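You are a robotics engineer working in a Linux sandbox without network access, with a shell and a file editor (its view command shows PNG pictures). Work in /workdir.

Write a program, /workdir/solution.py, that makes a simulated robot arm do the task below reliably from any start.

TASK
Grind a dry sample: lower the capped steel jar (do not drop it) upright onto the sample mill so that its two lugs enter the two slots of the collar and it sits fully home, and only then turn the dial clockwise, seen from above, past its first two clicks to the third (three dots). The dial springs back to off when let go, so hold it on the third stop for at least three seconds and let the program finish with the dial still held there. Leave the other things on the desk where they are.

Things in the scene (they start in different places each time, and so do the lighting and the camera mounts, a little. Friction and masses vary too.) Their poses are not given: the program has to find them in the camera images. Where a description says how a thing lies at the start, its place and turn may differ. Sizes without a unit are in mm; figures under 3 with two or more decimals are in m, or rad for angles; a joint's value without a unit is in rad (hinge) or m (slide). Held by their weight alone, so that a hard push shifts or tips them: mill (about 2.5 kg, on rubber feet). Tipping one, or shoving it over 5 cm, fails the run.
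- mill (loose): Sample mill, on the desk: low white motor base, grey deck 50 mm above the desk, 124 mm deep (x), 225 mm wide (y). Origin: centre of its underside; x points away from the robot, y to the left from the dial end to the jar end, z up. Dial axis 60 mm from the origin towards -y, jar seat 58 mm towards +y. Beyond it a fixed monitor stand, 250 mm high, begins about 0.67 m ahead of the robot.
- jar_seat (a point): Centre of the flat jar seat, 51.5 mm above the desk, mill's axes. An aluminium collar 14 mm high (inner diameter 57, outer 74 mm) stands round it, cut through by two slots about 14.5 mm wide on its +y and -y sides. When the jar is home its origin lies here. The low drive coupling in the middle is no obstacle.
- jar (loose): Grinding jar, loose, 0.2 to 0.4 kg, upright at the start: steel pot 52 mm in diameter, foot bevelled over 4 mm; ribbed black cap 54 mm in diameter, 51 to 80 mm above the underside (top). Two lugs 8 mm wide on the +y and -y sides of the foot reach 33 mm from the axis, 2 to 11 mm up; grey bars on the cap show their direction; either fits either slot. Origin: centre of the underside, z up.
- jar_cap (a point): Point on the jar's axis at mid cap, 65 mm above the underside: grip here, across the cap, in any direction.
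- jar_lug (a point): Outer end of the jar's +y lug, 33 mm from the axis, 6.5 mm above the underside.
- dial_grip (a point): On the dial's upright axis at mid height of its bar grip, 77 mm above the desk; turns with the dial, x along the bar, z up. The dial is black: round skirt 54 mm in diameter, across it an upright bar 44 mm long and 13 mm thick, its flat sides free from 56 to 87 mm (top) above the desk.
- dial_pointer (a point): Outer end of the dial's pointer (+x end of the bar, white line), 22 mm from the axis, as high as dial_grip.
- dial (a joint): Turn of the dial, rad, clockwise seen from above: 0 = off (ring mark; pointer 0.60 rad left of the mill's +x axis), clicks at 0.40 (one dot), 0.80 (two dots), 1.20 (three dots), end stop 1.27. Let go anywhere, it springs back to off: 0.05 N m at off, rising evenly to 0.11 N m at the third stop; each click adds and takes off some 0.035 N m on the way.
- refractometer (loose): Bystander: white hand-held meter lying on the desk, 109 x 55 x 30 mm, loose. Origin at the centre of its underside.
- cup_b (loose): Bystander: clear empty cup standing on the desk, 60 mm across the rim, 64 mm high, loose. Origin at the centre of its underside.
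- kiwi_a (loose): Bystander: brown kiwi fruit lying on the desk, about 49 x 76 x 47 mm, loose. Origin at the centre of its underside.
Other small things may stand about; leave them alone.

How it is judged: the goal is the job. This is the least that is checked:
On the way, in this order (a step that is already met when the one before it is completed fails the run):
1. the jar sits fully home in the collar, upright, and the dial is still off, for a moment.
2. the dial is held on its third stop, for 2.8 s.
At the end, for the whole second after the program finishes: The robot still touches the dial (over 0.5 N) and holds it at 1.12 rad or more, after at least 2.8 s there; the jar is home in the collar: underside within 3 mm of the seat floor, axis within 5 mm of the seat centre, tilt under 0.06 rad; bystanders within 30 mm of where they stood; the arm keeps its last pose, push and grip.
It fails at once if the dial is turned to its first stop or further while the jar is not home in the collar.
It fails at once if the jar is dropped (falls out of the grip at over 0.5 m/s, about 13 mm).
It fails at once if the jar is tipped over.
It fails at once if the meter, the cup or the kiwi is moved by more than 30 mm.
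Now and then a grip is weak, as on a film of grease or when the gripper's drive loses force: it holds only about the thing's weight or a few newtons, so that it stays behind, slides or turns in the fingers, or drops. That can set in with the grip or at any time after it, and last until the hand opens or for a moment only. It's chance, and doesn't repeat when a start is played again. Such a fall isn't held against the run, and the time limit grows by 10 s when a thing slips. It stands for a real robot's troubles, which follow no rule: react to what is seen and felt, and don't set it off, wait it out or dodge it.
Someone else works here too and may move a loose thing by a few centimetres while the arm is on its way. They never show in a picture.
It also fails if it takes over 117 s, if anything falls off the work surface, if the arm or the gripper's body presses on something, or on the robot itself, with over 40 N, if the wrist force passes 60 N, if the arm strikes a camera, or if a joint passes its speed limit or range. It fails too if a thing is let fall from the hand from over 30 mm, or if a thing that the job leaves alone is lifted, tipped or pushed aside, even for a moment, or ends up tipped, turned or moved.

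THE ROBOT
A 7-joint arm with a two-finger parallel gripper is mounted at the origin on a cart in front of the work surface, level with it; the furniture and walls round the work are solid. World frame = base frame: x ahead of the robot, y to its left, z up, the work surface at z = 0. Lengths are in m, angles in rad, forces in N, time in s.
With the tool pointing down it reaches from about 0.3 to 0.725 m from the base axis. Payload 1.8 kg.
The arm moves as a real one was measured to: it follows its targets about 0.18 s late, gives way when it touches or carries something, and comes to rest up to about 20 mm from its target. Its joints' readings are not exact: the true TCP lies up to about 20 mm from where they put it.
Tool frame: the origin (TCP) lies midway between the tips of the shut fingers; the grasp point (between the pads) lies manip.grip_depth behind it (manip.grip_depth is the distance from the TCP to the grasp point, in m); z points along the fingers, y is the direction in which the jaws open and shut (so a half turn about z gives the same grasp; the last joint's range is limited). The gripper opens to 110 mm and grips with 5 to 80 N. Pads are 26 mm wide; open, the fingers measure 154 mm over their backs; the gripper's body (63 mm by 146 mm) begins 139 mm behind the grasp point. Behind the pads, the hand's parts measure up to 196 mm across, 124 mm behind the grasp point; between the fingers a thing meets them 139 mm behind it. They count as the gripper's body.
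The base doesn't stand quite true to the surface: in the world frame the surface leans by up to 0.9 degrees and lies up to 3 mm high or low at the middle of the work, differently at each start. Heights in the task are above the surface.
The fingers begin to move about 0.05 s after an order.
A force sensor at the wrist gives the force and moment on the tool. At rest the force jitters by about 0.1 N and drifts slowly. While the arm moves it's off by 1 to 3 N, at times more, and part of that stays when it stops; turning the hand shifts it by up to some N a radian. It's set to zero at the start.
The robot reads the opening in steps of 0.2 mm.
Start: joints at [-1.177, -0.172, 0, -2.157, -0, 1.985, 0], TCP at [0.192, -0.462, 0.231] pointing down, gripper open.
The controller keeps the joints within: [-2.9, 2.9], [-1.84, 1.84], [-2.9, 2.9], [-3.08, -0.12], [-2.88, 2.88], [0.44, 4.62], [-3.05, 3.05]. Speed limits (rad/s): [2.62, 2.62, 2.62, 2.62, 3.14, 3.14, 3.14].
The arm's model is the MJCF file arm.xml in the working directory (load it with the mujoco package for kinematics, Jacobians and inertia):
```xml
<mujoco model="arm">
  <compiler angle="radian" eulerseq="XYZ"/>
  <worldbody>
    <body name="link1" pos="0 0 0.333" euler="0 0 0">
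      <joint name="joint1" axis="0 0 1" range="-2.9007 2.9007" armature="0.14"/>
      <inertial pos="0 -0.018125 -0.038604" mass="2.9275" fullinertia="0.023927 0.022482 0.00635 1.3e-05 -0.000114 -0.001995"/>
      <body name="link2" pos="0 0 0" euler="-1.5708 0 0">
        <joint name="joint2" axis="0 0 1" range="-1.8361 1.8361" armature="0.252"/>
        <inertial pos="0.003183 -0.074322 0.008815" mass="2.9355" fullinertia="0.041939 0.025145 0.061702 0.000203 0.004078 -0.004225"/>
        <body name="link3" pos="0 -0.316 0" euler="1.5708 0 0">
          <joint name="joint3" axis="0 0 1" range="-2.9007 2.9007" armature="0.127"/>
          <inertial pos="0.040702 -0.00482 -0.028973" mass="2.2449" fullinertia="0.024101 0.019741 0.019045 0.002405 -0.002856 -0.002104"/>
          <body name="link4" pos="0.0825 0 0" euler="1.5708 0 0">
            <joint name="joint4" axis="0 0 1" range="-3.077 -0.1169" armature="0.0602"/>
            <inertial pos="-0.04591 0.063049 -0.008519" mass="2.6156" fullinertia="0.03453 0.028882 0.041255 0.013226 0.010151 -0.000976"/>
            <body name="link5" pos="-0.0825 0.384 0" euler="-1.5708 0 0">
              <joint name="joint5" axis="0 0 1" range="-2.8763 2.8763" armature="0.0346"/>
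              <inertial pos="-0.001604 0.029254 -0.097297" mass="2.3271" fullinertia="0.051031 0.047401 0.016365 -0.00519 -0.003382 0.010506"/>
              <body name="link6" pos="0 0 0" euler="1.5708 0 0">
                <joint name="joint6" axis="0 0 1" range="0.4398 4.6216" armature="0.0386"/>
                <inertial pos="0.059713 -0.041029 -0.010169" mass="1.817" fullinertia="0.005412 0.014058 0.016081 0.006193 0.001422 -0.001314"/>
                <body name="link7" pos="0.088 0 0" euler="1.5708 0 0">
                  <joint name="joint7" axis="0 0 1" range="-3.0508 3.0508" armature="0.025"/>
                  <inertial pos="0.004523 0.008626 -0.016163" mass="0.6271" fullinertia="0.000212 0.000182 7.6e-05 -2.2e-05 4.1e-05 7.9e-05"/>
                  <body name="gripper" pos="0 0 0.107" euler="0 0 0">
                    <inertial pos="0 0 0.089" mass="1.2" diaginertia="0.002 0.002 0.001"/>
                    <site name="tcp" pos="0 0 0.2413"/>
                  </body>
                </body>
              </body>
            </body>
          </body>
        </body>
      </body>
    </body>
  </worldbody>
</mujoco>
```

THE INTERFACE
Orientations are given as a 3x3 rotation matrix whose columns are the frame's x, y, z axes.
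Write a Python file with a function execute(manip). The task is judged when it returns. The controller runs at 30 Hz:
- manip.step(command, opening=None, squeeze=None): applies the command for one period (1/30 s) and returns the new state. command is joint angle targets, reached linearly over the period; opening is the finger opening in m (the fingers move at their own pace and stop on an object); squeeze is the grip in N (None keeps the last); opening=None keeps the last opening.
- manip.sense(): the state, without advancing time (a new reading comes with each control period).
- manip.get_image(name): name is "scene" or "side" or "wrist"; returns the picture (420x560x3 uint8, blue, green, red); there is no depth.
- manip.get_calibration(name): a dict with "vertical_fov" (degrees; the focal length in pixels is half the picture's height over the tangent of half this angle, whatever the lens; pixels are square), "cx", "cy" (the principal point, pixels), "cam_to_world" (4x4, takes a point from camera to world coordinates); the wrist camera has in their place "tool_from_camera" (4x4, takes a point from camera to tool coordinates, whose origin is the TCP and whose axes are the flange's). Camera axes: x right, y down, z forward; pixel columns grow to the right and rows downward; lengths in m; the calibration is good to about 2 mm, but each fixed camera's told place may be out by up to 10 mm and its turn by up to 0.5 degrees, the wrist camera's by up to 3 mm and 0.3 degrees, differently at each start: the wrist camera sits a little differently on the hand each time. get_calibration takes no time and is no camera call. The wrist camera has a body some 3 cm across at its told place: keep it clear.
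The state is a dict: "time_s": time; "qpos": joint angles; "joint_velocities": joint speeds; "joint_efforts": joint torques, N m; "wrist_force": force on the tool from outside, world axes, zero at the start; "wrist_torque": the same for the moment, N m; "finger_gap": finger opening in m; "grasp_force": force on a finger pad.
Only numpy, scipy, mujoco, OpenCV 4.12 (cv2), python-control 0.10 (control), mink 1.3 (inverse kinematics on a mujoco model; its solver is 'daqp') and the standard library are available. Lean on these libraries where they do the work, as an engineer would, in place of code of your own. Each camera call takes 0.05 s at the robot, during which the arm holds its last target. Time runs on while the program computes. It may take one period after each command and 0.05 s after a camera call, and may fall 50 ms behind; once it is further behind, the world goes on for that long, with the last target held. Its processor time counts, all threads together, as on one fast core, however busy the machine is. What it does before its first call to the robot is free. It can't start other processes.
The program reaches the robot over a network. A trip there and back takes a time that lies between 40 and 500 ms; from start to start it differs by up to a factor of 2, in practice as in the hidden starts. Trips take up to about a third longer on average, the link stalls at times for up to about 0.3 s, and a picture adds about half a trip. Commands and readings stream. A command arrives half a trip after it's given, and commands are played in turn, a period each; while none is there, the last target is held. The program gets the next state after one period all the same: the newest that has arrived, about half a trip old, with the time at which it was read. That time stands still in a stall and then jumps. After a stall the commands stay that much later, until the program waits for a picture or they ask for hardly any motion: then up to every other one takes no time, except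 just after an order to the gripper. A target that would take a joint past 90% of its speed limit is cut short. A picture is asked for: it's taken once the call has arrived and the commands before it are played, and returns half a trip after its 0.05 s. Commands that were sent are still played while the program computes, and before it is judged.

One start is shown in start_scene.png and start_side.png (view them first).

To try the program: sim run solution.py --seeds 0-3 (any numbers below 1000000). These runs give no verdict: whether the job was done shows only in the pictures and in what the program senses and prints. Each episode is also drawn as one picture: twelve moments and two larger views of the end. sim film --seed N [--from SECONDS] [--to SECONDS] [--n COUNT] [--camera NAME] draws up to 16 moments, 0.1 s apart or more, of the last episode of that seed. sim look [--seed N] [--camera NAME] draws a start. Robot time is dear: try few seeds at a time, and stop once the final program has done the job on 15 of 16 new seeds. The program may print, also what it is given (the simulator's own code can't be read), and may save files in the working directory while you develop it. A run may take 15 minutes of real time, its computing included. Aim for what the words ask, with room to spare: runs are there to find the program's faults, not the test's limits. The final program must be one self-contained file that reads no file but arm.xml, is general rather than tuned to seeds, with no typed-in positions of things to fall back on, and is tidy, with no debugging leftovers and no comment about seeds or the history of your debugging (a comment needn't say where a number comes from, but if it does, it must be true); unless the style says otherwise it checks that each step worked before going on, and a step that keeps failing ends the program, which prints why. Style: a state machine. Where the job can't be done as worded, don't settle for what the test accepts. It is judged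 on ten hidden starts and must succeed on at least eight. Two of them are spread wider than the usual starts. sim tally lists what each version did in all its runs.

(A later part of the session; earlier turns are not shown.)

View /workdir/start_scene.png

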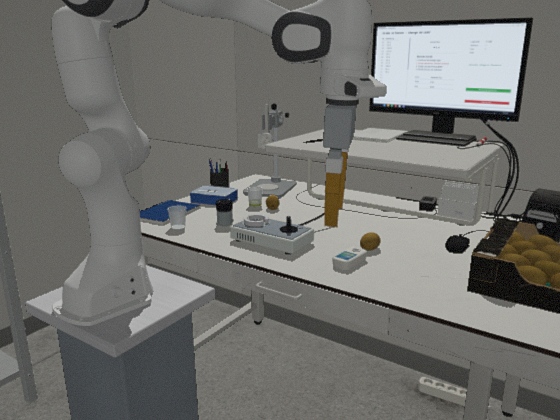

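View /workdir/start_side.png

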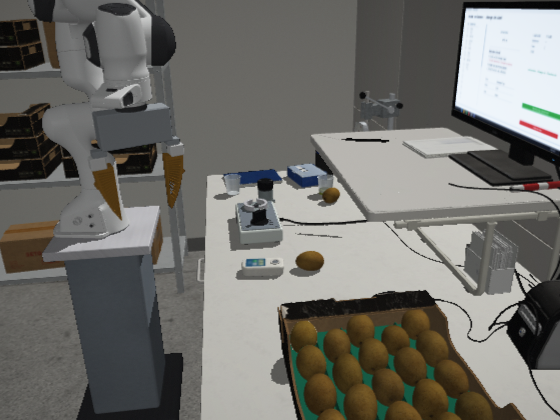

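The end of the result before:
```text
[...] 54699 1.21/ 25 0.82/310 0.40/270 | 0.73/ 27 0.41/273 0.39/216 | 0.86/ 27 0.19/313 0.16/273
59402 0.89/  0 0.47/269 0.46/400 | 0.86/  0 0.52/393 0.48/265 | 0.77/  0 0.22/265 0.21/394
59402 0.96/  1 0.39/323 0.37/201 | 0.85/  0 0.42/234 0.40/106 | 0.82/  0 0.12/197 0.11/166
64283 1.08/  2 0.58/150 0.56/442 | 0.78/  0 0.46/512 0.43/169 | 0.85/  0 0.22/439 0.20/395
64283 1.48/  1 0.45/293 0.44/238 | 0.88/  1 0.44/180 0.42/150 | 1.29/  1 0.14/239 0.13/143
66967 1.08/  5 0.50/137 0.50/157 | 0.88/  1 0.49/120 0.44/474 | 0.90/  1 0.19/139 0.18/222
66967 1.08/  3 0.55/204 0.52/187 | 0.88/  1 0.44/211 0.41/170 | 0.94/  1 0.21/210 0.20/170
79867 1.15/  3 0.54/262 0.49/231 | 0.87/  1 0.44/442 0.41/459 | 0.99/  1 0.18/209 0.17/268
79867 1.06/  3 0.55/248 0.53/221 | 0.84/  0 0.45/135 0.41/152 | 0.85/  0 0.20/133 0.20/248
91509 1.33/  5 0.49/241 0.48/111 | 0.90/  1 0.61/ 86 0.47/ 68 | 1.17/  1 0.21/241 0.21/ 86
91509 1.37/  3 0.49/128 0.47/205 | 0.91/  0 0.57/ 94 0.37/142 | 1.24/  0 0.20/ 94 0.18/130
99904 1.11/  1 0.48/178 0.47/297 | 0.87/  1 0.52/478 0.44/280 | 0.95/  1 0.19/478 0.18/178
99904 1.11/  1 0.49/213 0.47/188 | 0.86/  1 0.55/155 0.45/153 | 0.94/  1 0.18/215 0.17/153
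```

```bash
cd /workdir; python - <<'E'
s=open('solution.py').read()
def rep(a,b):
    global s
    assert s.count(a)==1,(s.count(a),a);s=s.replace(a,b)
rep('''        score = (plan.mean_shade(0.033, 0.042) - plan.mean_shade(0, 0.024)) * plan.visible
''','''        darkness = plan.mean_shade(0.033, 0.042) - plan.mean_shade(0, 0.024)
        roundness = np.mean([plan.match(plan.edges, rim * ring(60), ring(60))
                             for rim in (0.026, 0.029, 0.032)], axis=0)
        score = np.maximum(darkness, 0) * roundness * plan.visible
''')
rep('''            darkness, place = plan.peak(score)
            if darkness > 0.3:''','''            likeness, place = plan.peak(score)
            if likeness > 0.1:''')
rep('roundness > 0.15','roundness > 0.22')
rep('TIME_LIMIT = 117.0\n','')
rep('CARRY_HEIGHT = 0.095','CARRY_HEIGHT = 0.090')
rep('VIEWPOINTS = ((0.40, 0.00, 0.30), (0.35, 0.12, 0.32), (0.46, -0.08, 0.32))','VIEWPOINTS = ((0.41, 0.00, 0.32), (0.48, 0.14, 0.28), (0.35, 0.14, 0.28), (0.46, -0.14, 0.28))')
rep('''JAR_OPENING, JAR_SQUEEZE, JAR_WEIGHT = 0.082, 50.0, 3.0
DIAL_OPENING, DIAL_SQUEEZE = 0.045, 35.0
''','''FULL_OPENING, JAR_OPENING, DIAL_OPENING = 0.110, 0.080, 0.045
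JAR_SQUEEZE, DIAL_SQUEEZE, JAR_WEIGHT = 50.0, 35.0, 3.0  # N
HOVER_HEIGHT = COLLAR_HEIGHT + 0.010  # of the jar over its seat
''')
s=s.replace('raised(self.place_pose(), COLLAR_HEIGHT + 0.010)','raised(self.place_pose(), HOVER_HEIGHT)').replace('raised(home, COLLAR_HEIGHT + 0.010)','raised(home, HOVER_HEIGHT)')
rep('self.arm.grip(0.11)','self.arm.grip(FULL_OPENING)')
rep('''        self.arm.grip(JAR_OPENING)
        self.arm.move(raised(planned, 0.065))''','''        self.arm.grip(FULL_OPENING)
        self.arm.move(raised(planned, 0.065))''')
rep('''        arm = self.arm
        above, touched = raised(self.grasp, 0.055), arm.force_guard(6.0)
        if not (arm.move(above) and arm.move(self.grasp, speed=0.04, abort=touched)
                and arm.settle(0.0015, abort=touched)):
            arm.move(above)
''','''        if not self.lower_onto_grasp(JAR_OPENING, 0.055):
''')
rep('''            arm.move(above)
            return self.retry(self.approach_jar, "the jar is not midway''','''            self.arm.move(raised(self.grasp, 0.06))
            return self.retry(self.approach_jar, "the jar is not midway''')
rep('''        arm = self.arm
        above, touched = raised(self.grasp, 0.04), arm.force_guard(6.0)
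        if not (arm.move(above) and arm.move(self.grasp, speed=0.04, abort=touched)
                and arm.settle(0.0015, abort=touched)):
            arm.move(above)
''','''        if not self.lower_onto_grasp(DIAL_OPENING, 0.04):
''')
rep('        arm.grip_and_wait(0.0, DIAL','        self.arm.grip_and_wait(0.0, DIAL')
rep('''    def turn_hand(self''','''    def lower_onto_grasp(self, opening, height):
        """Come straight down from `height` above the grasp; on any contact go back up and fail."""
        arm, above = self.arm, raised(self.grasp, height)
        touched = arm.force_guard(6.0)
        arm.grip(opening)
        arm.move(above)
        if arm.move(self.grasp, speed=0.04, abort=touched) and arm.settle(0.0015, abort=touched):
            return True
        arm.move(above)
        return False

    def turn_hand(self''')
rep('abs(offset[2]) < 0.005','-0.008 < offset[2] < 0.003')
rep('(0.0, -0.012, -0.024))','(0.0, -0.012, -0.024, 0.012))')
rep('''        visits = Counter()
''','')
rep('''            visits[state] += 1
            if visits[state] >''','''            self.visits[state] += 1
            if self.visits[state] >''')
rep('''        self.trouble = "no progress"
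''','''        self.visits = Counter()
        self.trouble = "no progress"
''')
a=s.index('    def carry_jar(self)');b=s.index('    def insert_jar')
s=s[:a]+'''    def carry_jar(self):
        arm = self.arm
        lifted = raised(arm.target, max(CARRY_HEIGHT - self.jar[2, 3], 0.0))
        if not arm.move(lifted, abort=lambda: self.grip_is_weak() or self.hand_is_empty()):
            return self.retry(self.put_back, "the grip gave way")
        if not arm.move(at_height(self.place_pose(), lifted[2, 3]), abort=self.hand_is_empty):
            return self.retry(self.let_go, "the jar slipped out of the hand")
        return self.align_jar

    def align_jar(self):
        """Hold the jar over the collar, with both measured in the same picture."""
        arm = self.arm
        for tolerance in (0.0015, 0.0015, 0.0025):
            hover = raised(self.place_pose(), HOVER_HEIGHT)
            if not (arm.move(hover, abort=self.hand_is_empty)
                    and arm.settle(abort=self.hand_is_empty)):
                return self.retry(self.let_go, "the jar slipped out of the hand")
            view = self.look()
            if self.update_held_jar(view) is None:
                return self.retry(self.carry_back, "the jar is not seen upright in the hand")
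            if not self.update_mill(view):
                return self.retry(self.refind_mill, "the mill is not seen under the jar")
            distance, angle = mismatch(view.tool, at_height(self.place_pose(), view.tool[2, 3]))
            if distance < tolerance and angle < 0.03:
                return self.insert_jar
        return self.retry(self.align_jar, "the jar does not come into line with the collar")

    def refind_mill(self):
        self.rise(TRAVEL_HEIGHT + 0.04)
        self.arm.rest()
        view = self.look()
        self.jar = view.tool @ self.jar_in_hand
        if not self.update_mill(view):
            return self.retry(self.carry_back, "the mill is not seen from higher up")
        self.arm.move(raised(self.place_pose(), 2 * HOVER_HEIGHT))
        return self.align_jar

'''+s[b:]
rep('''            return self.retry(self.align_jar, "the jar caught on the collar")
''','''            regrip = self.visits[self.insert_jar] % 2 == 0
            return self.retry(self.carry_back if regrip else self.align_jar,
                              "the jar caught on the collar")
''')
a=s.index('    def put_back(self)');b=s.index('    # ---- states: the dial')
s=s[:a]+'''    def carry_back(self):
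        """Return to where the jar was picked up, to take a fresh grip there."""
        if not self.hand_is_empty():
            self.rise(TRAVEL_HEIGHT)
            self.arm.move(at_height(self.grasp, TRAVEL_HEIGHT), abort=self.hand_is_empty)
        return self.put_back

    def put_back(self):
        touched = self.arm.force_guard(8.0)
        self.arm.move(self.grasp, speed=0.06, abort=lambda: touched() or self.hand_is_empty())
        self.arm.rest()
        return self.let_go

    def let_go(self):
        arm = self.arm
        arm.payload = 0.0
        arm.grip_and_wait(JAR_OPENING)
        if mismatch(arm.target, self.grasp)[0] > 0.02:
            return self.survey
        arm.move(raised(self.grasp, 0.06))
        return self.approach_jar

'''+s[b:]
rep('''        if not self.update_mill(self.look()):
            return self.retry(self.survey, "the mill is not seen under the hand")
''','''        view, jar_on_mill = self.look(), relative(self.mill, self.jar)
        if not self.update_mill(view):
            return self.retry(self.survey, "the mill is not seen under the hand")
        self.jar = track_jar(view, self.mill @ jar_on_mill, (0.0,))
        if self.jar is None or not self.jar_is_home():
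            return self.retry(self.survey, "the jar no longer sits in the collar")
''')
open('solution.py','w').write(s)
E
cat > fault_tail.py <<'E'

import sys
def _state():
    f=sys._getframe()
    while f.f_back.f_code.co_name!='run':f=f.f_back
    return f.f_code.co_name
_st=Rec.step;N=Counter();SQ=[50]
def step(s,c,opening=None,squeeze=None):
    n=_state();N[n]+=1
    if squeeze:SQ[0]=squeeze
    for (st,k,what) in FAULTS:
        if n==st and N[n]==k:
            print('             fault',what,s.job.arm.time)
            if what=='loosen':opening=.0575
            if what=='close':opening=0.;squeeze=SQ[0]
            if what=='weak':opening=0.;squeeze=5.
            if what=='dialopen':opening=.025
            if what=='shift':s.job.mill=s.job.mill@pose((.008,0,0))
    return _st(s,c,opening=opening,squeeze=squeeze)
Rec.step=step
_ins=Job.insert_jar
def insert_jar(self):
    if SHIFT: self.mill=self.mill@pose(SHIFT.pop())
    return _ins(self)
Job.insert_jar=insert_jar
E
cat > gof.sh <<'E'
(cat solution.py rec_tail.py fault_tail.py; echo "$2") > devf.py; sim run devf.py --seeds $1 | cut -c1-165
E
sh gof.sh 22 "SHIFT=[(.008,0,0),(0,.009,0)];FAULTS=[('lift_jar',1,'loosen'),('hold_dial',30,'dialopen')]"
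sh gof.sh 30 "SHIFT=[];FAULTS=[('carry_jar',42,'loosen'),('carry_jar',50,'close'),('align_jar',30,'loosen'),('align_jar',38,'close'),('turn_dial',40,'weak')]"
```

```text
seed 22: stopped at 73.53 s: the program stopped with an error, or used up its computing time (73.53 s, 2.33 s of it while the program computed)
  peaks (forces smoothed over 0.04 s; joint_speed as a share of its limit): {'wrist_N': 8.53, 'joint_speed': 0.48}
  printed:
    Traceback (most recent call last):
      File "/workdir/devf.py", line 957, in execute
        try: r.job.run()
             ~~~~~~~~~^^
      File "/workdir/devf.py", line 577, in run
        state = state()
      File "/workdir/devf.py", line 942, in g
        r=f(self);a=self.arm;j=relative(self.mill,self.jar)
                               ~~~~~~~~^^^^^^^^^^^^^^^^^^^^
      File "/workdir/devf.py", line 63, in relative
        return np.linalg.solve(frame, other)
               ~~~~~~~~~~~~~~~^^^^^^^^^^^^^^
    numpy._core._exceptions._UFuncInputCastingError: Cannot cast ufunc 'solve' input 1 from dtype('O') to dtype('float64') with casting rule 'same_kind'
      0.0 s  survey
                  jar [513.  243.9  -2.9] 1.15  err [ 0.1  0.4 -0.8] yaw 0.00 F [ 0.2 -0.2 -0.1] gap 110.0 gf 0 mill [ 466.2 -212.5    0.5] 0.07 cup [589.  207.9  64
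      3.7 s  approach_jar
                  jar [513.  244.7  -5.4] 1.15  err [-0.6 -0.4  0.4] yaw -0.00 F [-0.  -0.1 -0.1] gap 110.0 gf 0
      8.3 s  straddle_jar
                  jar [512.9 244.7  -4.9] 1.15  err [-0.3 -0.1  0.8] yaw -0.00 F [ 0.3 -0.2  0.1] gap 79.9 gf 0
     11.6 s  grip_jar
                  jar [512.9 244.7  -4.9] 1.15 inhand [ 0.2 -0.  46.4] err [-0.3 -0.1  0.9] yaw -0.00 F [ 0.  -0.2  0.4] gap 50.7 gf 50
     12.4 s  lift_jar
                  jar [514.1 243.5   5.5] 1.15 inhand [ 0.2  1.7 46.4] err [0.9 0.5 0.3] yaw -0.00 F [ 0.1 -0.  -2.4] gap 50.7 gf 50
     14.2 s  carry_jar
     17.1 s  align_jar
                  jar-seat [ 0.4 -0.3 24.7] -0.001 inhand [ 0.1  1.8 46.3] err [ 0.4 -0.1  0.4] yaw -1.07 F [ 0.1 -0.1 -2.4] gap 50.7 gf 50
     21.6 s  insert_jar
             the jar caught on the collar
                  jar-seat [ 0.4 -9.3 24.7] -0.001 inhand [ 0.1  1.8 46.3] err [  5.9  -2.  -12.3] yaw -1.07 F [-1.6  0.3  8.3] gap 50.7 gf 50
     25.0 s  align_jar
                  jar-seat [ 0.3  0.1 24.1] 0.000 inhand [-0.   1.9 46.4] err [0.3 0.2 0.5] yaw -1.07 F [-0.1  0.  -2.5] gap 50.7 gf 50
     28.6 s  insert_jar
             the jar caught on the collar
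                  jar-seat [-7.7  0.1 24.1] 0.000 inhand [-0.   1.9 46.4] err [  6.3  -2.1 -12.3] yaw -1.07 F [-1.4  0.1  7.9] gap 50.7 gf 50
     32.0 s  carry_back
     34.6 s  put_back
     37.6 s  let_go
     39.1 s  approach_jar
             the jar is not where it was
                  jar-seat [-7.7  0.1 24.1] 0.000 inhand [-0.   1.9 46.4] err [ 0.1  0.7 -0.5] yaw -0.00 F [ 0.2 -0.2  0. ] gap 110.0 gf 0
     42.9 s  survey
                  jar [513.6 242.3  -4. ] 1.14 inhand [-0.   1.9 46.4] err [-0.4  0.2 -0.6] yaw -0.00 F [ 0.1 -0.2  0.2] gap 110.0 gf 0 mill [ 466.2 -212.4    0.6] 0
     46.1 s  approach_jar
                  jar [513.6 242.5  -5.7] 1.15 inhand [-0.   1.9 46.4] err [-0.5 -0.7  0.3] yaw -0.00 F [ 0.1 -0.2  0. ] gap 110.0 gf 0
     50.3 s  straddle_jar
                  jar [513.6 242.4  -5. ] 1.15 inhand [-0.   1.9 46.4] err [-0.1 -0.7  0.8] yaw -0.00 F [ 0.2 -0.2  0.5] gap 79.9 gf 0
     53.5 s  grip_jar
                  jar [513.6 242.4  -5. ] 1.15 inhand [-0.1 -0.6 46.3] err [ 0.  -0.6  0.9] yaw -0.00 F [0.1 0.1 0. ] gap 49.6 gf 44
     54.4 s  lift_jar
                  jar [514.8 240.8   5.4] 1.15 inhand [-0.1  1.6 46.3] err [ 1.1 -0.1  0.3] yaw -0.00 F [ 0.2  0.1 -2.2] gap 49.6 gf 44
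     56.2 s  carry_jar
     59.0 s  align_jar
                  jar-seat [ 0.3 -0.3 24.3] 0.001 inhand [-0.   1.6 46.2] err [ 0.4 -0.1  0.4] yaw -1.08 F [-0.1 -0.1 -2.2] gap 49.6 gf 44
     63.5 s  insert_jar
                  jar-seat [ 0.3 -0.3 24.3] 0.001 inhand [-0.   1.6 46.2] err [ 1.5 -0.5  5.4] yaw -1.08 F [-0.2  0.1  0.6] gap 49.6 gf 44
     66.4 s  release_jar
                  jar-seat [ 1.9 -0.6 -1. ] -0.003 inhand [-0.   1.6 46.2] err [-0.2  0.1 -0. ] yaw -1.08 F [0.1 0.  0.2] gap 79.9 gf 0
     68.0 s  approach_dial
             the jar no longer sits in the collar
    data/r_6280.pkl
seed 22 drawn, picture: /workdir/pics/film_23_22.png
1 run
seed 30: stopped at 43.36 s: the program stopped with an error, or used up its computing time (43.36 s, 1.98 s of it while the program computed)
  peaks (forces smoothed over 0.04 s; joint_speed as a share of its limit): {'wrist_N': 4.19, 'joint_speed': 0.52}
  printed:
    Traceback (most recent call last):
      File "/workdir/devf.py", line 957, in execute
        try: r.job.run()
             ~~~~~~~~~^^
      File "/workdir/devf.py", line 577, in run
        state = state()
      File "/workdir/devf.py", line 942, in g
        r=f(self);a=self.arm;j=relative(self.mill,self.jar)
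                               ~~~~~~~~^^^^^^^^^^^^^^^^^^^^
      File "/workdir/devf.py", line 63, in relative
        return np.linalg.solve(frame, other)
               ~~~~~~~~~~~~~~~^^^^^^^^^^^^^^
    numpy._core._exceptions._UFuncInputCastingError: Cannot cast ufunc 'solve' input 1 from dtype('O') to dtype('float64') with casting rule 'same_kind'
      0.0 s  survey
                  jar [414.2 148.9  -3.6] -1.50  err [ 0.1  0.4 -0.8] yaw 0.00 F [-0.2 -0.3  0.1] gap 110.0 gf 0 mill [ 472.7 -141.6   -2.7] 0.04 cup None
      3.7 s  approach_jar
                  jar [414.4 147.6  -6.9] 1.64  err [-0.4  0.   0. ] yaw 0.90 F [-0.1 -0.3 -0.1] gap 110.0 gf 0
      7.6 s  straddle_jar
                  jar [414.4 147.5  -6.7] 1.64  err [-0.4  0.3  0.3] yaw 0.90 F [ 0.  -0.4 -0. ] gap 79.9 gf 0
     10.9 s  grip_jar
                  jar [414.4 147.5  -6.7] 1.64 inhand [ 0.2  0.6 46.2] err [-0.4  0.3  0.3] yaw 0.90 F [-0.2 -0.3  0.3] gap 50.7 gf 50
     11.8 s  lift_jar
                  jar [414.8 147.4   3.8] 1.64 inhand [ 0.3  0.9 46.2] err [-0.3  0.4 -0.2] yaw 0.90 F [-0.1 -0.4 -3.3] gap 50.7 gf 50
     13.5 s  carry_jar
                 fault loosen 14.9417
                 fault close 15.2083
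             the jar slipped out of the hand
     15.7 s  let_go
     17.0 s  survey
                  jar [410.9 101.1  -2.6] -0.95 inhand [ 0.3  0.9 46.2] err [-0.4  0.4 -0.7] yaw -0.00 F [-0.1 -0.2 -0.2] gap 110.0 gf 0 mill [ 472.8 -141.6   -2.7] 
     20.6 s  approach_jar
                  jar [410.6 103.6  -6.2] -0.96 inhand [ 0.3  0.9 46.2] err [-0.6 -0.  -0.1] yaw -1.35 F [-0.1 -0.1 -0. ] gap 110.0 gf 0
     24.6 s  straddle_jar
                  jar [410.4 103.5  -6.2] -0.95 inhand [ 0.3  0.9 46.2] err [-0.5  0.   0.1] yaw -1.35 F [-0.3  0.1  0.2] gap 79.9 gf 0
     27.9 s  grip_jar
                  jar [410.4 103.5  -6.2] -0.95 inhand [ 0.5 -0.4 46.3] err [-0.5  0.   0.2] yaw -1.35 F [-0.4  0.2  0.3] gap 50.7 gf 50
     28.7 s  lift_jar
                  jar [409.6 103.1   4.3] -0.95 inhand [ 0.7  0.5 46.4] err [-0.4  0.  -0.2] yaw -1.35 F [-0.2 -0.  -3.1] gap 50.7 gf 50
     30.5 s  carry_jar
     32.6 s  align_jar
                  jar-seat [ 1.2  0.6 23.8] 0.003 inhand [ 0.6  0.3 46.3] err [0.2 0.7 0.2] yaw -0.36 F [-0.  -0.1 -3.1] gap 50.7 gf 50
     34.5 s  insert_jar
                  jar-seat [ 1.2  0.6 23.8] 0.003 inhand [ 0.6  0.3 46.3] err [1.3 0.5 5.8] yaw -0.36 F [-1.4  0.1  0.9] gap 50.7 gf 50
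     37.3 s  release_jar
                  jar-seat [ 1.5  1.  -1.4] -0.006 inhand [ 0.6  0.3 46.3] err [-0.2  0.4 -0. ] yaw -0.36 F [-0.2 -0.2  0.2] gap 79.9 gf 0
     38.9 s  approach_dial
             the jar no longer sits in the collar
    data/r_99768.pkl
seed 30 drawn, picture: /workdir/pics/film_24_30.png
1 run
```

```bash
cd /workdir; python - <<'E'
s=open('solution.py').read()
def rep(a,b):
    global s
    assert s.count(a)==1,(s.count(a),a);s=s.replace(a,b)
rep('''    def mask_jar(self, jar):
        """Leave the part of the picture that the jar covers out of later fits."""''','''    def without_jar(self, jar):
        """The same view, with the part that the jar covers counted as hidden."""''')
rep('''        cv2.fillConvexPoly(self.clear, cv2.convexHull(np.int32(pixels.round())), 0)
''','''        view, hull = copy(self), cv2.convexHull(np.int32(pixels.round()))
        view.clear = cv2.fillConvexPoly(self.clear.copy(), hull, 0)
        return view
''')
rep('from itertools','from copy import copy\nfrom itertools')
rep('''        view.mask_jar(self.jar)
        mill = find_mill(view, self.mill)''','''        mill = find_mill(view.without_jar(self.jar), self.mill)''')
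rep('''            return self.survey
        arm.move(raised(self.grasp, 0.06))''','''            return self.survey
        self.jar = self.grasp @ self.jar_in_hand
        arm.move(raised(self.grasp, 0.06))''')
rep('''        self.jar_in_hand = relative(arm.tool, self.jar)
''','')
rep('''        arm.grip_and_wait(0.0, JAR_SQUEEZE)
''','''        arm.grip_and_wait(0.0, JAR_SQUEEZE)
        self.picked_from, self.jar_in_hand = self.jar, relative(arm.tool, self.jar)
''')
rep('self.jar = self.grasp @ self.jar_in_hand','self.jar = self.picked_from')
rep('''        self.jar_in_hand = None  # jar''','''        self.picked_from = None  # jar pose when it was last gripped
        self.jar_in_hand = None  # jar''')
rep('''            distance, angle = mismatch(view.tool, at_height(''','''            if self.jar_is_home():
                return self.release_jar
            distance, angle = mismatch(view.tool, at_height(''')
open('solution.py','w').write(s)
E
sed -i 's/r=f(self);a=self.arm;j=/r=f(self)\n        if self.jar is None:return r\n        a=self.arm;j=/' rec_tail.py
sed -i "s/return f.f_code.co_name/return f.f_back.f_locals['state'].__name__/" fault_tail.py
sh gof.sh 31 "SHIFT=[];FAULTS=[('lift_jar',1,'loosen'),('hold_dial',30,'dialopen')]" | grep -v '^              [ ]*jar '
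sh gof.sh 32 "SHIFT=[];FAULTS=[('align_jar',30,'loosen'),('align_jar',38,'close'),('turn_dial',40,'weak')]"| grep -v '^              [ ]*jar '
sh gof.sh 30 "SHIFT=[];FAULTS=[('carry_jar',66,'loosen'),('carry_jar',72,'close')]"
```

```text
seed 31: ran (81.27 s, 1.12 s of it while the program computed)
  peaks (forces smoothed over 0.04 s; joint_speed as a share of its limit): {'wrist_N': 5.14, 'joint_speed': 0.52}; upsets: ['jar was moved 18 mm at 6.0 s']
  printed:
      0.0 s  survey
      3.9 s  approach_jar
             the jar has moved
      8.2 s  approach_jar
     10.4 s  straddle_jar
     14.0 s  grip_jar
     14.8 s  lift_jar
                 fault loosen 14.8083
             the jar did not follow the hand
     16.9 s  put_back
     18.2 s  let_go
     20.1 s  approach_jar
     22.1 s  straddle_jar
     25.5 s  grip_jar
             no firm grip on the cap
     26.5 s  let_go
     28.2 s  approach_jar
     30.3 s  straddle_jar
     33.7 s  grip_jar
     34.5 s  lift_jar
     36.6 s  carry_jar
     39.2 s  align_jar
                  jar-seat [ 1.2 -1.1 24.5] -0.002 inhand [-10.7   2.7  44.3] err [-0.5  0.4 -0.3] yaw -0.50 F [-0.4  0.  -3.1] gap 49.3 gf 50
     42.3 s  insert_jar
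                  jar-seat [ 1.2 -1.1 24.5] -0.002 inhand [-10.7   2.7  44.3] err [2.2 0.3 6.3] yaw -0.50 F [-1.2  0.1  0.7] gap 49.3 gf 50
     45.2 s  release_jar
                  jar-seat [ 1.9 -0.  -1.1] 0.005 inhand [-10.7   2.7  44.3] err [-0.3  0.1 -0.1] yaw -0.50 F [-0.7  0.1  0.2] gap 79.9 gf 0
     47.2 s  approach_dial
                  jar-seat [ 1.6  0.5 -1.4] 0.006  err [-0.2  1.5  0.4] yaw 0.59 F [-0.7 -0.5 -0.1] gap 45.0 gf 0
     51.9 s  grip_dial
                  jar-seat [ 1.6  0.5 -1.4] 0.006  err [-1.7  2.8  0.1] yaw 0.59 F [-0.8 -0.1 -0.1] gap 10.6 gf 35
     55.3 s  turn_dial
                  jar-seat [ 5.4  1.2 -1.9] 0.006  err [-1.7  2.   0.1] yaw -0.62 F [ 0.6 -2.4 -2.8] gap 10.6 gf 35
     59.5 s  hold_dial
                 fault dialopen 60.5417
             the dial slipped while held
                  jar-seat [ 5.4  1.2 -1.9] 0.006  err [-1.7  2.   0.1] yaw -0.62 F [-0.  -0.1 -0.1] gap 17.1 gf 0
     61.1 s  release_dial
     65.5 s  approach_dial
                  jar-seat [ 2.2  0.5 -1.3] 0.004  err [ 0.6  1.3 -1.3] yaw 0.59 F [-0.7 -0.3 -0.1] gap 45.0 gf 0
     68.1 s  grip_dial
                  jar-seat [ 2.2  0.5 -1.3] 0.004  err [-1.4  3.   0.3] yaw 0.59 F [-0.6 -0.4 -0.1] gap 10.6 gf 35
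     71.2 s  turn_dial
                  jar-seat [ 5.9  1.1 -2.1] 0.004  err [-1.5  1.9  0.4] yaw -0.62 F [ 0.6 -2.6 -2.7] gap 10.6 gf 35
     75.5 s  hold_dial
    Done: the jar is home and the dial is held at 1.21 rad.
                  jar-seat [ 5.9  1.1 -2.1] 0.004  err [-1.5  1.9  0.4] yaw -0.62 F [ 0.7 -2.5 -2.7] gap 10.6 gf 35
    data/r_52362.pkl
seed 31 drawn, picture: /workdir/pics/film_25_31.png
1 run
seed 32: ran (49.27 s, 1.47 s of it while the program computed)
  peaks (forces smoothed over 0.04 s; joint_speed as a share of its limit): {'wrist_N': 4.53, 'joint_speed': 0.51}
  printed:
      0.0 s  survey
      3.6 s  approach_jar
      7.7 s  straddle_jar
     10.9 s  grip_jar
     11.7 s  lift_jar
     13.4 s  carry_jar
     15.4 s  align_jar
                 fault loosen 16.4083
                 fault close 16.6833
                  jar-seat [-0.1  0.8 -1.2] 0.051 inhand [-0.7  0.4 72.2] err [ 1.  -0.1  1.4] yaw -0.94 F [-0.7 -0.5  1.1] gap 48.2 gf 50
     19.5 s  release_jar
                  jar-seat [ 0.2  1.1 -1.5] 0.048 inhand [-0.7  0.4 72.2] err [0. 0. 0.] yaw -0.94 F [-0.1 -0.2  0.1] gap 79.9 gf 0
     21.2 s  approach_dial
                  jar-seat [ 0.8  1.5 -1.5] 0.050  err [-0.2  1.  -0.1] yaw 0.52 F [0.  0.3 0.2] gap 45.0 gf 0
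     25.7 s  grip_dial
                  jar-seat [ 0.8  1.5 -1.5] 0.050  err [0.  0.2 0. ] yaw 0.52 F [ 2.4 -0.2 -2.2] gap 10.9 gf 35
     28.8 s  turn_dial
                 fault weak 30.0917
             the dial slipped while turning
                  jar-seat [ 0.8  1.5 -1.5] 0.050  err [0.1 0.4 0. ] yaw -0.04 F [ 0.3  0.8 -1. ] gap 12.5 gf 5
     30.6 s  release_dial
     34.4 s  approach_dial
                  jar-seat [ 0.8  1.4 -1.5] 0.049  err [-0.4  0.5 -0.4] yaw 0.52 F [0.5 0.3 0. ] gap 45.0 gf 0
     36.6 s  grip_dial
                  jar-seat [ 0.8  1.4 -1.5] 0.049  err [-0.2  0.   0. ] yaw 0.52 F [ 2.5 -0.6 -2.5] gap 10.9 gf 35
     39.6 s  turn_dial
                  jar-seat [ 0.9  0.8 -2.2] 0.049  err [-0.1  0.7  0. ] yaw -0.68 F [ 1.   1.4 -0.5] gap 10.9 gf 35
     43.6 s  hold_dial
    Done: the jar is home and the dial is held at 1.20 rad.
                  jar-seat [ 0.9  0.8 -2.2] 0.049  err [-0.1  0.7  0. ] yaw -0.68 F [ 0.9  1.5 -0.6] gap 10.9 gf 35
    data/r_35516.pkl
seed 32 drawn, picture: /workdir/pics/film_26_32.png
1 run
seed 30: ran (34.33 s, 3.55 s of it while the program computed)
  peaks (forces smoothed over 0.04 s; joint_speed as a share of its limit): {'wrist_N': 3.98, 'joint_speed': 0.34}
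  printed:
      0.0 s  survey
                  jar [414.2 148.9  -3.6] -1.50  err [ 0.1  0.4 -0.8] yaw 0.00 F [-0.2 -0.3  0.1] gap 110.0 gf 0 mill [ 472.7 -141.6   -2.7] 0.04 cup None
      3.7 s  approach_jar
                  jar [414.3 147.5  -7. ] 1.64  err [-0.4  0.   0. ] yaw 0.90 F [-0.2 -0.3 -0.1] gap 110.0 gf 0
      7.7 s  straddle_jar
                  jar [414.4 147.5  -6.6] 1.64  err [-0.4  0.3  0.3] yaw 0.90 F [ 0.1 -0.3  0. ] gap 79.9 gf 0
     11.0 s  grip_jar
                  jar [414.4 147.5  -6.6] 1.64 inhand [ 0.2  0.7 46.1] err [-0.4  0.3  0.3] yaw 0.90 F [-0.2 -0.4  0.1] gap 50.7 gf 50
     11.8 s  lift_jar
                  jar [414.9 147.3   3.7] 1.64 inhand [ 0.2  1.1 46.3] err [-0.3  0.4 -0.2] yaw 0.90 F [-0.1 -0.4 -3.2] gap 50.7 gf 50
     13.6 s  carry_jar
                 fault loosen 15.8417
                 fault close 16.0333
     16.3 s  align_jar
             the jar slipped out of the hand
                  jar [414.9 147.3   3.7] 1.64 inhand [ 0.2  1.1 46.3] err [-1.  21.9 18.5] yaw -0.56 F [-0.4 -0.2 -0.1] gap 40.4 gf 0
     16.5 s  let_go
     17.5 s  survey
    Stopped: no upright jar is in sight
    data/r_99768.pkl
seed 30 drawn, picture: /workdir/pics/film_27_30.png
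1 run
```

```bash
cd /workdir; python - <<'E'
import pickle,numpy as np
log=pickle.load(open('data/r_52362.pkl','rb'))[0]
for a,b in((14,15),(25.5,27.2),(33.7,35)):
  print([(round(l[1]['time_s'],2),round(l[1]['finger_gap']*1000,1),round(l[1]['grasp_force'])) for l in log if a<l[1]['time_s']<b][::2])
E
```

View /workdir/pics/film_27_30.png

```text
[(14.02, 79.9, 0), (14.08, 79.9, 0), (14.15, 79.9, 0), (14.21, 79.9, 0), (14.28, 79.9, 0), (14.34, 79.9, 0), (14.41, 79.9, 0), (14.48, 76.9, 0), (14.54, 60.0, 0), (14.61, 50.7, 50), (14.68, 50.7, 50), (14.74, 50.7, 50), (14.81, 50.7, 50), (14.88, 50.7, 50), (14.94, 50.7, 50)]
[(25.52, 79.9, 0), (25.58, 79.9, 0), (25.64, 79.9, 0), (25.7, 79.9, 0), (25.77, 79.9, 0), (25.84, 79.9, 0), (25.92, 79.9, 0), (25.98, 79.9, 0), (26.04, 75.2, 0), (26.11, 54.0, 2), (26.18, 50.7, 50), (26.25, 50.7, 50), (26.3, 50.7, 50), (26.38, 51.8, 9), (26.45, 52.0, 8), (26.51, 52.0, 8), (26.57, 52.0, 8), (26.65, 52.0, 8), (26.71, 52.0, 8), (26.77, 52.0, 8), (26.84, 52.0, 8), (26.91, 52.0, 8), (26.97, 52.0, 8), (27.05, 52.6, 4), (27.12, 68.4, 0), (27.18, 76.6, 0)]
[(33.71, 79.9, 0), (33.78, 79.9, 0), (33.85, 79.9, 0), (33.89, 79.9, 0), (33.98, 79.9, 0), (34.04, 79.9, 0), (34.12, 79.9, 0), (34.17, 78.4, 0), (34.24, 60.0, 0), (34.31, 49.3, 50), (34.38, 49.3, 50), (34.44, 49.3, 50), (34.5, 49.3, 50), (34.58, 49.3, 50), (34.65, 49.3, 50), (34.72, 49.3, 50), (34.78, 49.3, 50), (34.84, 49.3, 50), (34.92, 49.3, 50), (34.97, 49.3, 50)]
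```

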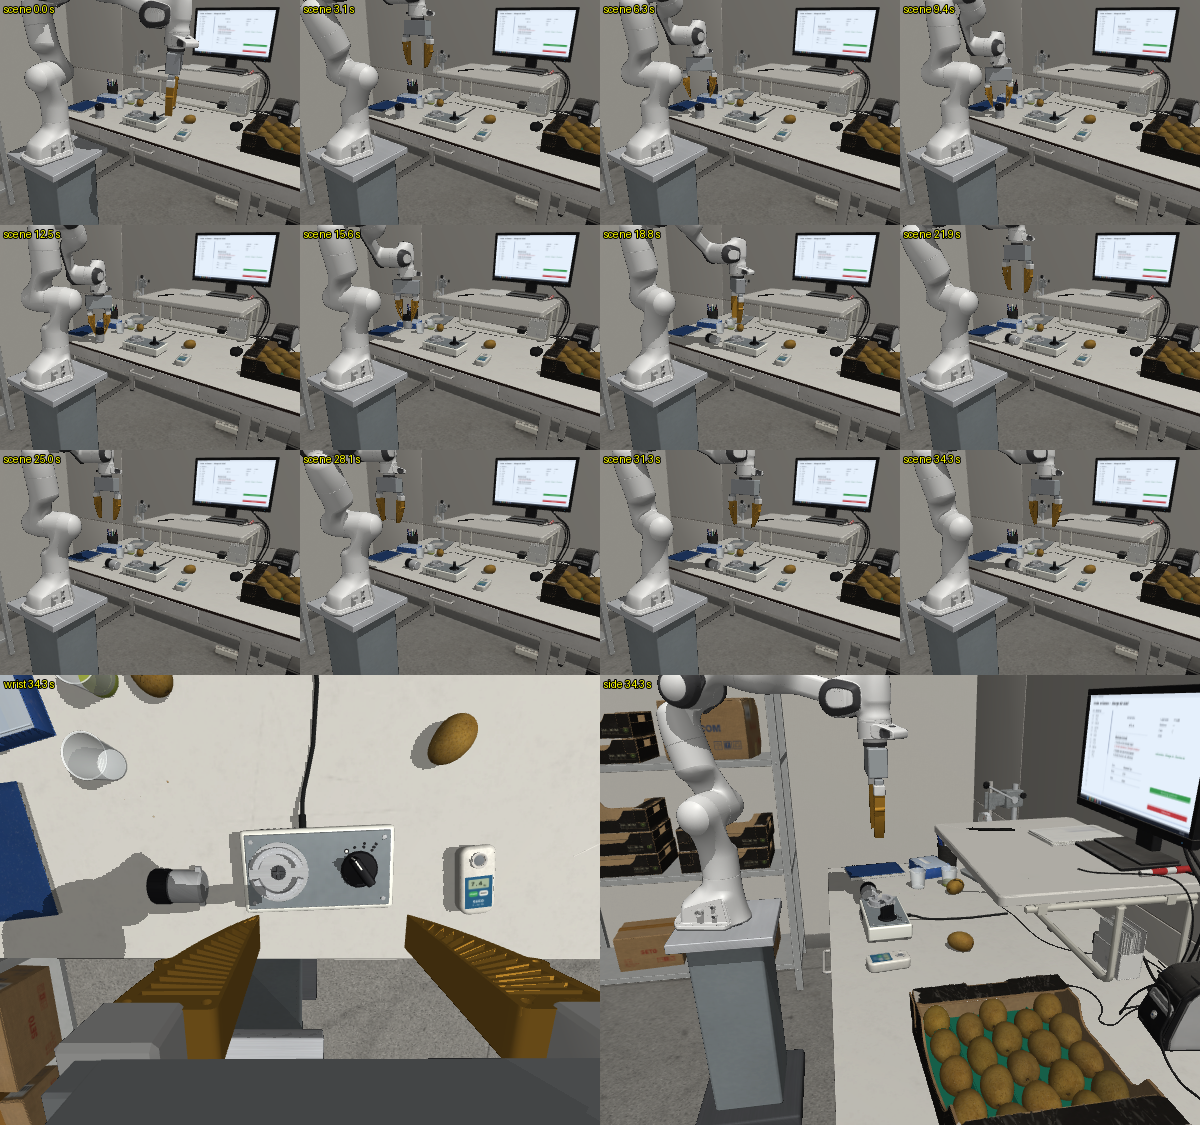

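```bash
cd /workdir; sed -i 's/return abs(self.arm.held_width() - BAR_THICKNESS) < 0.0015/return -0.003 < self.arm.held_width() - BAR_THICKNESS < 0.0012/' solution.py; awk 'length>100' solution.py; sed -n '/^class Job/,$p' solution.py; sim run solution.py --seeds 100-107 > f1.txt; grep -vE '^ +[0-9.]+ s  ' f1.txt | grep -v printed
```

```text
class Job:
    """The state machine. Each state is a method that returns the next state, or None when done."""

    MAX_VISITS = 8

    def __init__(self, manip):
        self.manip = manip
        self.arm = Arm(manip)
        self.calibration = manip.get_calibration("wrist")
        self.mill = self.jar = self.cup = None
        self.grasp = None        # tool pose for the grip in hand or in view
        self.picked_from = None  # jar pose when it was last gripped
        self.jar_in_hand = None  # jar pose in the tool frame
        self.place_yaw = 0.0     # planned yaw of the hand over the seat
        self.visits = Counter()
        self.trouble = "no progress"

    def run(self):
        state = self.survey
        while state is not None:
            self.visits[state] += 1
            if self.visits[state] > self.MAX_VISITS:
                raise Failure(f"'{state.__name__}' keeps failing: {self.trouble}")
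            print(f"{self.arm.time:5.1f} s  {state.__name__}")
            state = state()

    def retry(self, state, trouble):
        self.trouble = trouble
        print(f"         {trouble}")
        return state

    # ---- sensing

    def look(self):
        image = self.manip.get_image("wrist")
        self.arm.tick()
        return View(image, self.arm.tool, self.calibration)

    def update_mill(self, view):
        mill = find_mill(view.without_jar(self.jar), self.mill)
        if mill is not None:
            self.mill = mill
        return mill is not None

    def update_held_jar(self, view):
        """Find the jar in the hand again. Returns how far it has slid, or None if it is gone."""
        expected = view.tool @ self.jar_in_hand
        jar = track_jar(view, expected, (0.0, -0.012, -0.024, 0.012))
        if jar is None or self.hand_is_empty():
            return None
        self.jar, self.jar_in_hand = jar, relative(view.tool, jar)
        return mismatch(expected, jar)[0]

    def hand_is_empty(self):
        return self.arm.held_width() < CAP_DIAMETER - 0.008

    def grip_is_weak(self, squeeze=JAR_SQUEEZE):
        return self.arm.reading("grasp_force") < 0.4 * squeeze

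    def jar_is_home(self):
        offset = relative(self.mill, self.jar)[:3, 3] - SEAT
        return np.linalg.norm(offset[:2]) < 0.005 and -0.008 < offset[2] < 0.003

    def bar_is_flat_in_hand(self):
        return -0.003 < self.arm.held_width() - BAR_THICKNESS < 0.0012

    # ---- planning

    def grasp_at(self, point, yaw, lean):
        return hand_pose(point, yaw, lean) @ pose((0, 0, self.manip.grip_depth))

    def stand_overlap(self, tool, opening):
        """How far the gripper's body, finger carriages or camera reach into the monitor stand."""
        back, carriage = -self.manip.grip_depth, 0.043 + opening / 2
        camera = self.calibration["tool_from_camera"][:3, 3]
        corners = apply(tool, [*product((-0.032, 0.032), (-0.073, 0.073), [back - 0.139]),
                               *product((-0.02, 0.02), (-carriage, carriage), [back - 0.124]),
                               *product(*zip(camera - 0.016, camera + 0.016))])
        return np.max(corners[corners[:, 2] < STAND_TOP, 0] - STAND_FRONT, initial=0.0)

    def crowding(self, tool):
        """How far the backs of the open fingertips fall short of 25 mm from the cup and mill."""
        back = JAR_OPENING / 2 + 0.012
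        corners = apply(tool, list(product((-0.013, 0.013), (-back, back), [0.0])))
        room = mill_distance(self.mill, corners).min()
        if self.cup is not None:
            room = min(room, np.linalg.norm((corners - self.cup)[:, :2], axis=1).min() - CUP_RADIUS)
        return max(0.025 - room, 0.0)

    def seated_poses(self):
        """The two ways in which the jar fits the collar."""
        seat = apply(self.mill, SEAT)
        return [pose(seat, yaw_of(self.mill) + half_turn) for half_turn in (0, np.pi)]

    def plan_jar_grasp(self):
        """Choose a grip that has room at both ends of the carry and keeps the mill in sight."""
        jar = pose(self.jar[:3, 3], yaw_of(self.jar))
        cap, present_yaw = apply(self.jar, CAP_MIDDLE), hand_yaw(self.arm.target)
        options = []
        for yaw, lean in product([present_yaw, *np.arange(-1.8, 2.3, 0.15)], LEANS):
            grasp = self.grasp_at(cap, yaw, lean)
            cramped = self.crowding(grasp) + 3 * self.stand_overlap(grasp, JAR_OPENING)
            for seated in self.seated_poses():
                place = seated @ relative(jar, grasp)
                cost = (200 * (cramped + 3 * self.stand_overlap(place, JAR_OPENING)) + 5 * lean
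                        + wrap(hand_yaw(place) - yaw_of(self.mill) + 0.6) ** 2
                        + 0.2 * yaw ** 2 + 0.3 * (yaw != present_yaw))
                options.append((cost, grasp, hand_yaw(place)))
        _, self.grasp, self.place_yaw = min(options, key=lambda option: option[0])

    def place_pose(self):
        """Tool pose that puts the held jar home."""
        options = [seated @ np.linalg.inv(self.jar_in_hand) for seated in self.seated_poses()]
        return min(options, key=lambda tool: abs(wrap(hand_yaw(tool) - self.place_yaw)))

    def dial_pose(self, turn):
        """Tool pose on the dial's bar, leaning as little as clears the stand all the way round."""
        point = apply(self.mill, DIAL_TOP - [0, 0, 0.005])
        off = yaw_of(self.mill) + DIAL_OFF_YAW

        def overlap(lean):
            return max(self.stand_overlap(self.grasp_at(point, off - angle, lean), DIAL_OPENING)
                       for angle in np.linspace(0, THIRD_STOP, 5))

        return self.grasp_at(point, off - turn, min(LEANS, key=overlap))

    # ---- shared motions

    def rise(self, height):
        if self.arm.target[2, 3] < height:
            self.arm.move(at_height(self.arm.target, height))

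    def lower_onto_grasp(self, opening, height):
        """Come straight down from `height` above the grasp; on any contact go back up and fail."""
        arm, above = self.arm, raised(self.grasp, height)
        touched = arm.force_guard(6.0)
        arm.grip(opening)
        arm.move(above)
        if arm.move(self.grasp, speed=0.04, abort=touched) and arm.settle(0.0015, abort=touched):
            return True
        arm.move(above)
        return False

    def turn_hand(self, angle, abort=lambda: False):
        """Turn clockwise about the vertical through the grasp point."""
        pivot = apply(self.arm.target, (0, 0, -self.manip.grip_depth))
        goal = pose(pivot, -angle) @ pose(-pivot) @ self.arm.target
        return self.arm.move(goal, turn_rate=0.5, abort=abort) and self.arm.rest(abort)

    def dial_angle(self, tool):
        """The dial's turn, given that its bar lies flat between the pads."""
        return wrap(yaw_of(self.mill) + DIAL_OFF_YAW - hand_yaw(tool))

    # ---- states: the jar

    def survey(self):
        self.rise(TRAVEL_HEIGHT)
        self.arm.grip(FULL_OPENING)
        for viewpoint in VIEWPOINTS:
            self.arm.move(hand_pose(viewpoint, 0.0), speed=0.25)
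            self.arm.rest()
            view = self.look()
            mill = find_mill(view)
            if mill is not None:
                self.mill = mill
            if self.mill is None:
                continue
            self.jar = find_jar(view, self.mill, view.camera[:3, 3], 0.42)
            if self.jar is not None:
                self.cup = find_cup(view, self.jar, self.mill)
                return self.approach_jar
        raise Failure("the mill is not in sight" if self.mill is None
                      else "no upright jar is in sight")

    def approach_jar(self):
        self.plan_jar_grasp()
        planned = self.grasp
        self.arm.grip(FULL_OPENING)
        self.arm.move(raised(planned, 0.065))
        self.arm.settle(0.003)
        view = self.look()
        jar = find_jar(view, self.mill, self.jar[:3, 3], 0.13)
        if jar is None:
            return self.retry(self.survey, "the jar is not where it was")
        self.jar = jar
        on_mill = mill_distance(self.mill, jar[:3, 3]) == 0
        if on_mill and self.update_mill(view) and self.jar_is_home():
            return self.approach_dial
        self.plan_jar_grasp()
        distance, angle = mismatch(planned, self.grasp)
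        if distance > 0.012 or angle > 0.05:
            return self.retry(self.approach_jar, "the jar has moved")
        return self.straddle_jar

    def straddle_jar(self):
        if not self.lower_onto_grasp(JAR_OPENING, 0.055):
            return self.retry(self.approach_jar, "the fingers met something beside the jar")
        view = self.look()
        jar = track_jar(view, self.jar, (0.0,))
        if jar is None or mismatch(jar, self.jar)[0] > 0.005:
            self.arm.move(raised(self.grasp, 0.06))
            return self.retry(self.approach_jar, "the jar is not midway between the fingers")
        self.jar = jar
        return self.grip_jar

    def grip_jar(self):
        arm = self.arm
        arm.grip_and_wait(0.0, JAR_SQUEEZE)
        self.picked_from, self.jar_in_hand = self.jar, relative(arm.tool, self.jar)
        if abs(arm.held_width() - CAP_DIAMETER) > 0.004 or self.grip_is_weak():
            return self.retry(self.let_go, "no firm grip on the cap")
        return self.lift_jar

    def lift_jar(self):
        arm = self.arm
        arm.payload = JAR_WEIGHT
        arm.move(raised(self.grasp, 0.011))
        arm.rest()
        slide = self.update_held_jar(self.look())
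        if slide is None or slide > 0.006 or self.grip_is_weak():
            return self.retry(self.put_back, "the jar did not follow the hand")
        return self.carry_jar

    def carry_jar(self):
        arm = self.arm
        lifted = raised(arm.target, max(CARRY_HEIGHT - self.jar[2, 3], 0.0))
        if not arm.move(lifted, abort=lambda: self.grip_is_weak() or self.hand_is_empty()):
            return self.retry(self.put_back, "the grip gave way")
        if not arm.move(at_height(self.place_pose(), lifted[2, 3]), abort=self.hand_is_empty):
            return self.retry(self.let_go, "the jar slipped out of the hand")
        return self.align_jar

    def align_jar(self):
        """Hold the jar over the collar, with both measured in the same picture."""
        arm = self.arm
        for tolerance in (0.0015, 0.0015, 0.0025):
            hover = raised(self.place_pose(), HOVER_HEIGHT)
            if not (arm.move(hover, abort=self.hand_is_empty)
                    and arm.settle(abort=self.hand_is_empty)):
                return self.retry(self.let_go, "the jar slipped out of the hand")
            view = self.look()
            if self.update_held_jar(view) is None:
                return self.retry(self.carry_back, "the jar is not seen upright in the hand")
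            if not self.update_mill(view):
                return self.retry(self.refind_mill, "the mill is not seen under the jar")
            if self.jar_is_home():
                return self.release_jar
            distance, angle = mismatch(view.tool, at_height(self.place_pose(), view.tool[2, 3]))
            if distance < tolerance and angle < 0.03:
                return self.insert_jar
        return self.retry(self.align_jar, "the jar does not come into line with the collar")

    def refind_mill(self):
        self.rise(TRAVEL_HEIGHT + 0.04)
        self.arm.rest()
        view = self.look()
        self.jar = view.tool @ self.jar_in_hand
        if not self.update_mill(view):
            return self.retry(self.carry_back, "the mill is not seen from higher up")
        self.arm.move(raised(self.place_pose(), 2 * HOVER_HEIGHT))
        return self.align_jar

    def insert_jar(self):
        arm = self.arm
        home = self.place_pose()
        blocked = arm.force_guard(10.0)
        arm.move(at_height(home, arm.target[2, 3]))
        arm.move(raised(home, -0.007), speed=0.018, abort=blocked)
        arm.rest()
        if self.hand_is_empty():
            return self.retry(self.let_go, "the jar slipped out of the hand")
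        if arm.tool[2, 3] - home[2, 3] > 0.005:
            arm.move(raised(home, HOVER_HEIGHT))
            regrip = self.visits[self.insert_jar] % 2 == 0
            return self.retry(self.carry_back if regrip else self.align_jar,
                              "the jar caught on the collar")
        return self.release_jar

    def release_jar(self):
        arm = self.arm
        arm.payload = 0.0
        arm.move(arm.tool)
        arm.grip_and_wait(JAR_OPENING)
        view = self.look()
        jar = track_jar(view, view.tool @ self.jar_in_hand, (0.0, 0.012))
        if jar is None:
            return self.retry(self.survey, "the jar is not seen in the collar")
        self.jar = jar
        if not (self.update_mill(view) and self.jar_is_home()):
            arm.move(raised(arm.target, 0.06))
            return self.retry(self.approach_jar, "the jar is not fully home")
        return self.approach_dial

    def carry_back(self):
        """Return to where the jar was picked up, to take a fresh grip there."""
        if not self.hand_is_empty():
            self.rise(TRAVEL_HEIGHT)
            self.arm.move(at_height(self.grasp, TRAVEL_HEIGHT), abort=self.hand_is_empty)
        return self.put_back

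    def put_back(self):
        touched = self.arm.force_guard(8.0)
        self.arm.move(self.grasp, speed=0.06, abort=lambda: touched() or self.hand_is_empty())
        self.arm.rest()
        return self.let_go

    def let_go(self):
        arm = self.arm
        arm.payload = 0.0
        arm.grip_and_wait(JAR_OPENING)
        if mismatch(arm.target, self.grasp)[0] > 0.02:
            return self.survey
        self.jar = self.picked_from
        arm.move(raised(self.grasp, 0.06))
        return self.approach_jar

    # ---- states: the dial

    def approach_dial(self):
        arm = self.arm
        planned = self.dial_pose(0.0)
        if np.linalg.norm(arm.target[:2, 3] - planned[:2, 3]) > 0.02:
            self.rise(TRAVEL_HEIGHT)
            arm.move(at_height(planned, TRAVEL_HEIGHT))
        arm.grip(DIAL_OPENING)
        arm.move(raised(planned, 0.045))
        arm.settle(0.002)
        view, jar_on_mill = self.look(), relative(self.mill, self.jar)
        if not self.update_mill(view):
            return self.retry(self.survey, "the mill is not seen under the hand")
        self.jar = track_jar(view, self.mill @ jar_on_mill, (0.0,))
        if self.jar is None or not self.jar_is_home():
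            return self.retry(self.survey, "the jar no longer sits in the collar")
        self.grasp = self.dial_pose(0.0)
        if mismatch(planned, self.grasp)[0] > 0.01:
            return self.retry(self.approach_dial, "the mill has moved")
        return self.grip_dial

    def grip_dial(self):
        if not self.lower_onto_grasp(DIAL_OPENING, 0.04):
            return self.retry(self.approach_dial, "the fingers met something beside the dial")
        self.arm.grip_and_wait(0.0, DIAL_SQUEEZE)
        if self.dial_slips():
            return self.retry(self.release_dial, "no firm grip on the dial")
        return self.turn_dial

    def dial_slips(self):
        return self.grip_is_weak(DIAL_SQUEEZE) or not self.bar_is_flat_in_hand()

    def turn_dial(self):
        for _ in range(3):
            if not self.turn_hand(THIRD_STOP + 0.01 - self.dial_angle(self.arm.tool),
                                  self.dial_slips):
                return self.retry(self.release_dial, "the dial slipped while turning")
            view = self.look()
            self.update_mill(view)
            if -0.015 < self.dial_angle(view.tool) - THIRD_STOP < 0.04:
                return self.hold_dial
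        return self.retry(self.release_dial, "the dial does not reach its third stop")

    def hold_dial(self):
        for _ in range(int(HOLD_TIME * RATE)):
            self.arm.tick()
            if self.dial_slips():
                return self.retry(self.release_dial, "the dial slipped while held")
        print(f"Done: the jar is home and the dial is held at "
              f"{self.dial_angle(self.arm.tool):.2f} rad.")
        return None

    def release_dial(self):
        self.turn_hand(-self.dial_angle(self.arm.target))
        self.arm.grip_and_wait(DIAL_OPENING)
        return self.approach_dial


def execute(manip):
    cv2.setNumThreads(1)
    try:
        Job(manip).run()
    except Failure as failure:
        print(f"Stopped: {failure}")
seed 100: ran (45.37 s, 1.68 s of it while the program computed)
  peaks (forces smoothed over 0.04 s; joint_speed as a share of its limit): {'wrist_N': 6.1, 'joint_speed': 0.51}
    Done: the jar is home and the dial is held at 1.20 rad.
seed 101: ran (41.38 s, 0.97 s of it while the program computed)
  peaks (forces smoothed over 0.04 s; joint_speed as a share of its limit): {'wrist_N': 3.45, 'joint_speed': 0.55}
    Done: the jar is home and the dial is held at 1.20 rad.
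seed 102: ran (41.23 s, 1.43 s of it while the program computed)
  peaks (forces smoothed over 0.04 s; joint_speed as a share of its limit): {'wrist_N': 4.3, 'joint_speed': 0.47}; upsets: ['jar was moved 26 mm at 5.6 s']
             the jar has moved
    Done: the jar is home and the dial is held at 1.21 rad.
seed 103: ran (46.89 s, 1.34 s of it while the program computed)
  peaks (forces smoothed over 0.04 s; joint_speed as a share of its limit): {'wrist_N': 6.87, 'joint_speed': 0.5}; upsets: ['jar was moved 18 mm at 5.7 s']
             the jar has moved
    Done: the jar is home and the dial is held at 1.20 rad.
seed 104: ran (39.73 s, 1.35 s of it while the program computed)
  peaks (forces smoothed over 0.04 s; joint_speed as a share of its limit): {'wrist_N': 4.84, 'joint_speed': 0.5}
    Done: the jar is home and the dial is held at 1.20 rad.
seed 105: stopped at 117.01 s: out of time (117.01 s, 2.51 s of it while the program computed)
  peaks (forces smoothed over 0.04 s; joint_speed as a share of its limit): {'wrist_N': 4.03, 'joint_speed': 0.56}; upsets: ['jar was moved 29 mm at 6.1 s']
             the jar has moved
             the mill is not seen under the jar
             the mill is not seen from higher up
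             the mill is not seen under the jar
             the mill is not seen from higher up
             the mill is not seen under the jar
             the mill is not seen from higher up
             the mill is not seen under the jar
             the mill is not seen from higher up
             the mill is not seen under the jar
             the mill is not seen from higher up
seed 106: ran (40.41 s, 1.29 s of it while the program computed)
  peaks (forces smoothed over 0.04 s; joint_speed as a share of its limit): {'wrist_N': 4.23, 'joint_speed': 0.49}
    Done: the jar is home and the dial is held at 1.20 rad.
seed 107: ran (48.13 s, 2.08 s of it while the program computed)
  peaks (forces smoothed over 0.04 s; joint_speed as a share of its limit): {'wrist_N': 4.58, 'joint_speed': 0.48}
    Done: the jar is home and the dial is held at 1.21 rad.
seed 100 drawn, picture: /workdir/pics/film_35_100.png
seed 101 drawn, picture: /workdir/pics/film_35_101.png
seed 102 drawn, picture: /workdir/pics/film_35_102.png
seed 103 drawn, picture: /workdir/pics/film_35_103.png
seed 104 drawn, picture: /workdir/pics/film_35_104.png
seed 105 drawn, picture: /workdir/pics/film_35_105.png
seed 106 drawn, picture: /workdir/pics/film_35_106.png
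seed 107 drawn, picture: /workdir/pics/film_35_107.png
8 run
```

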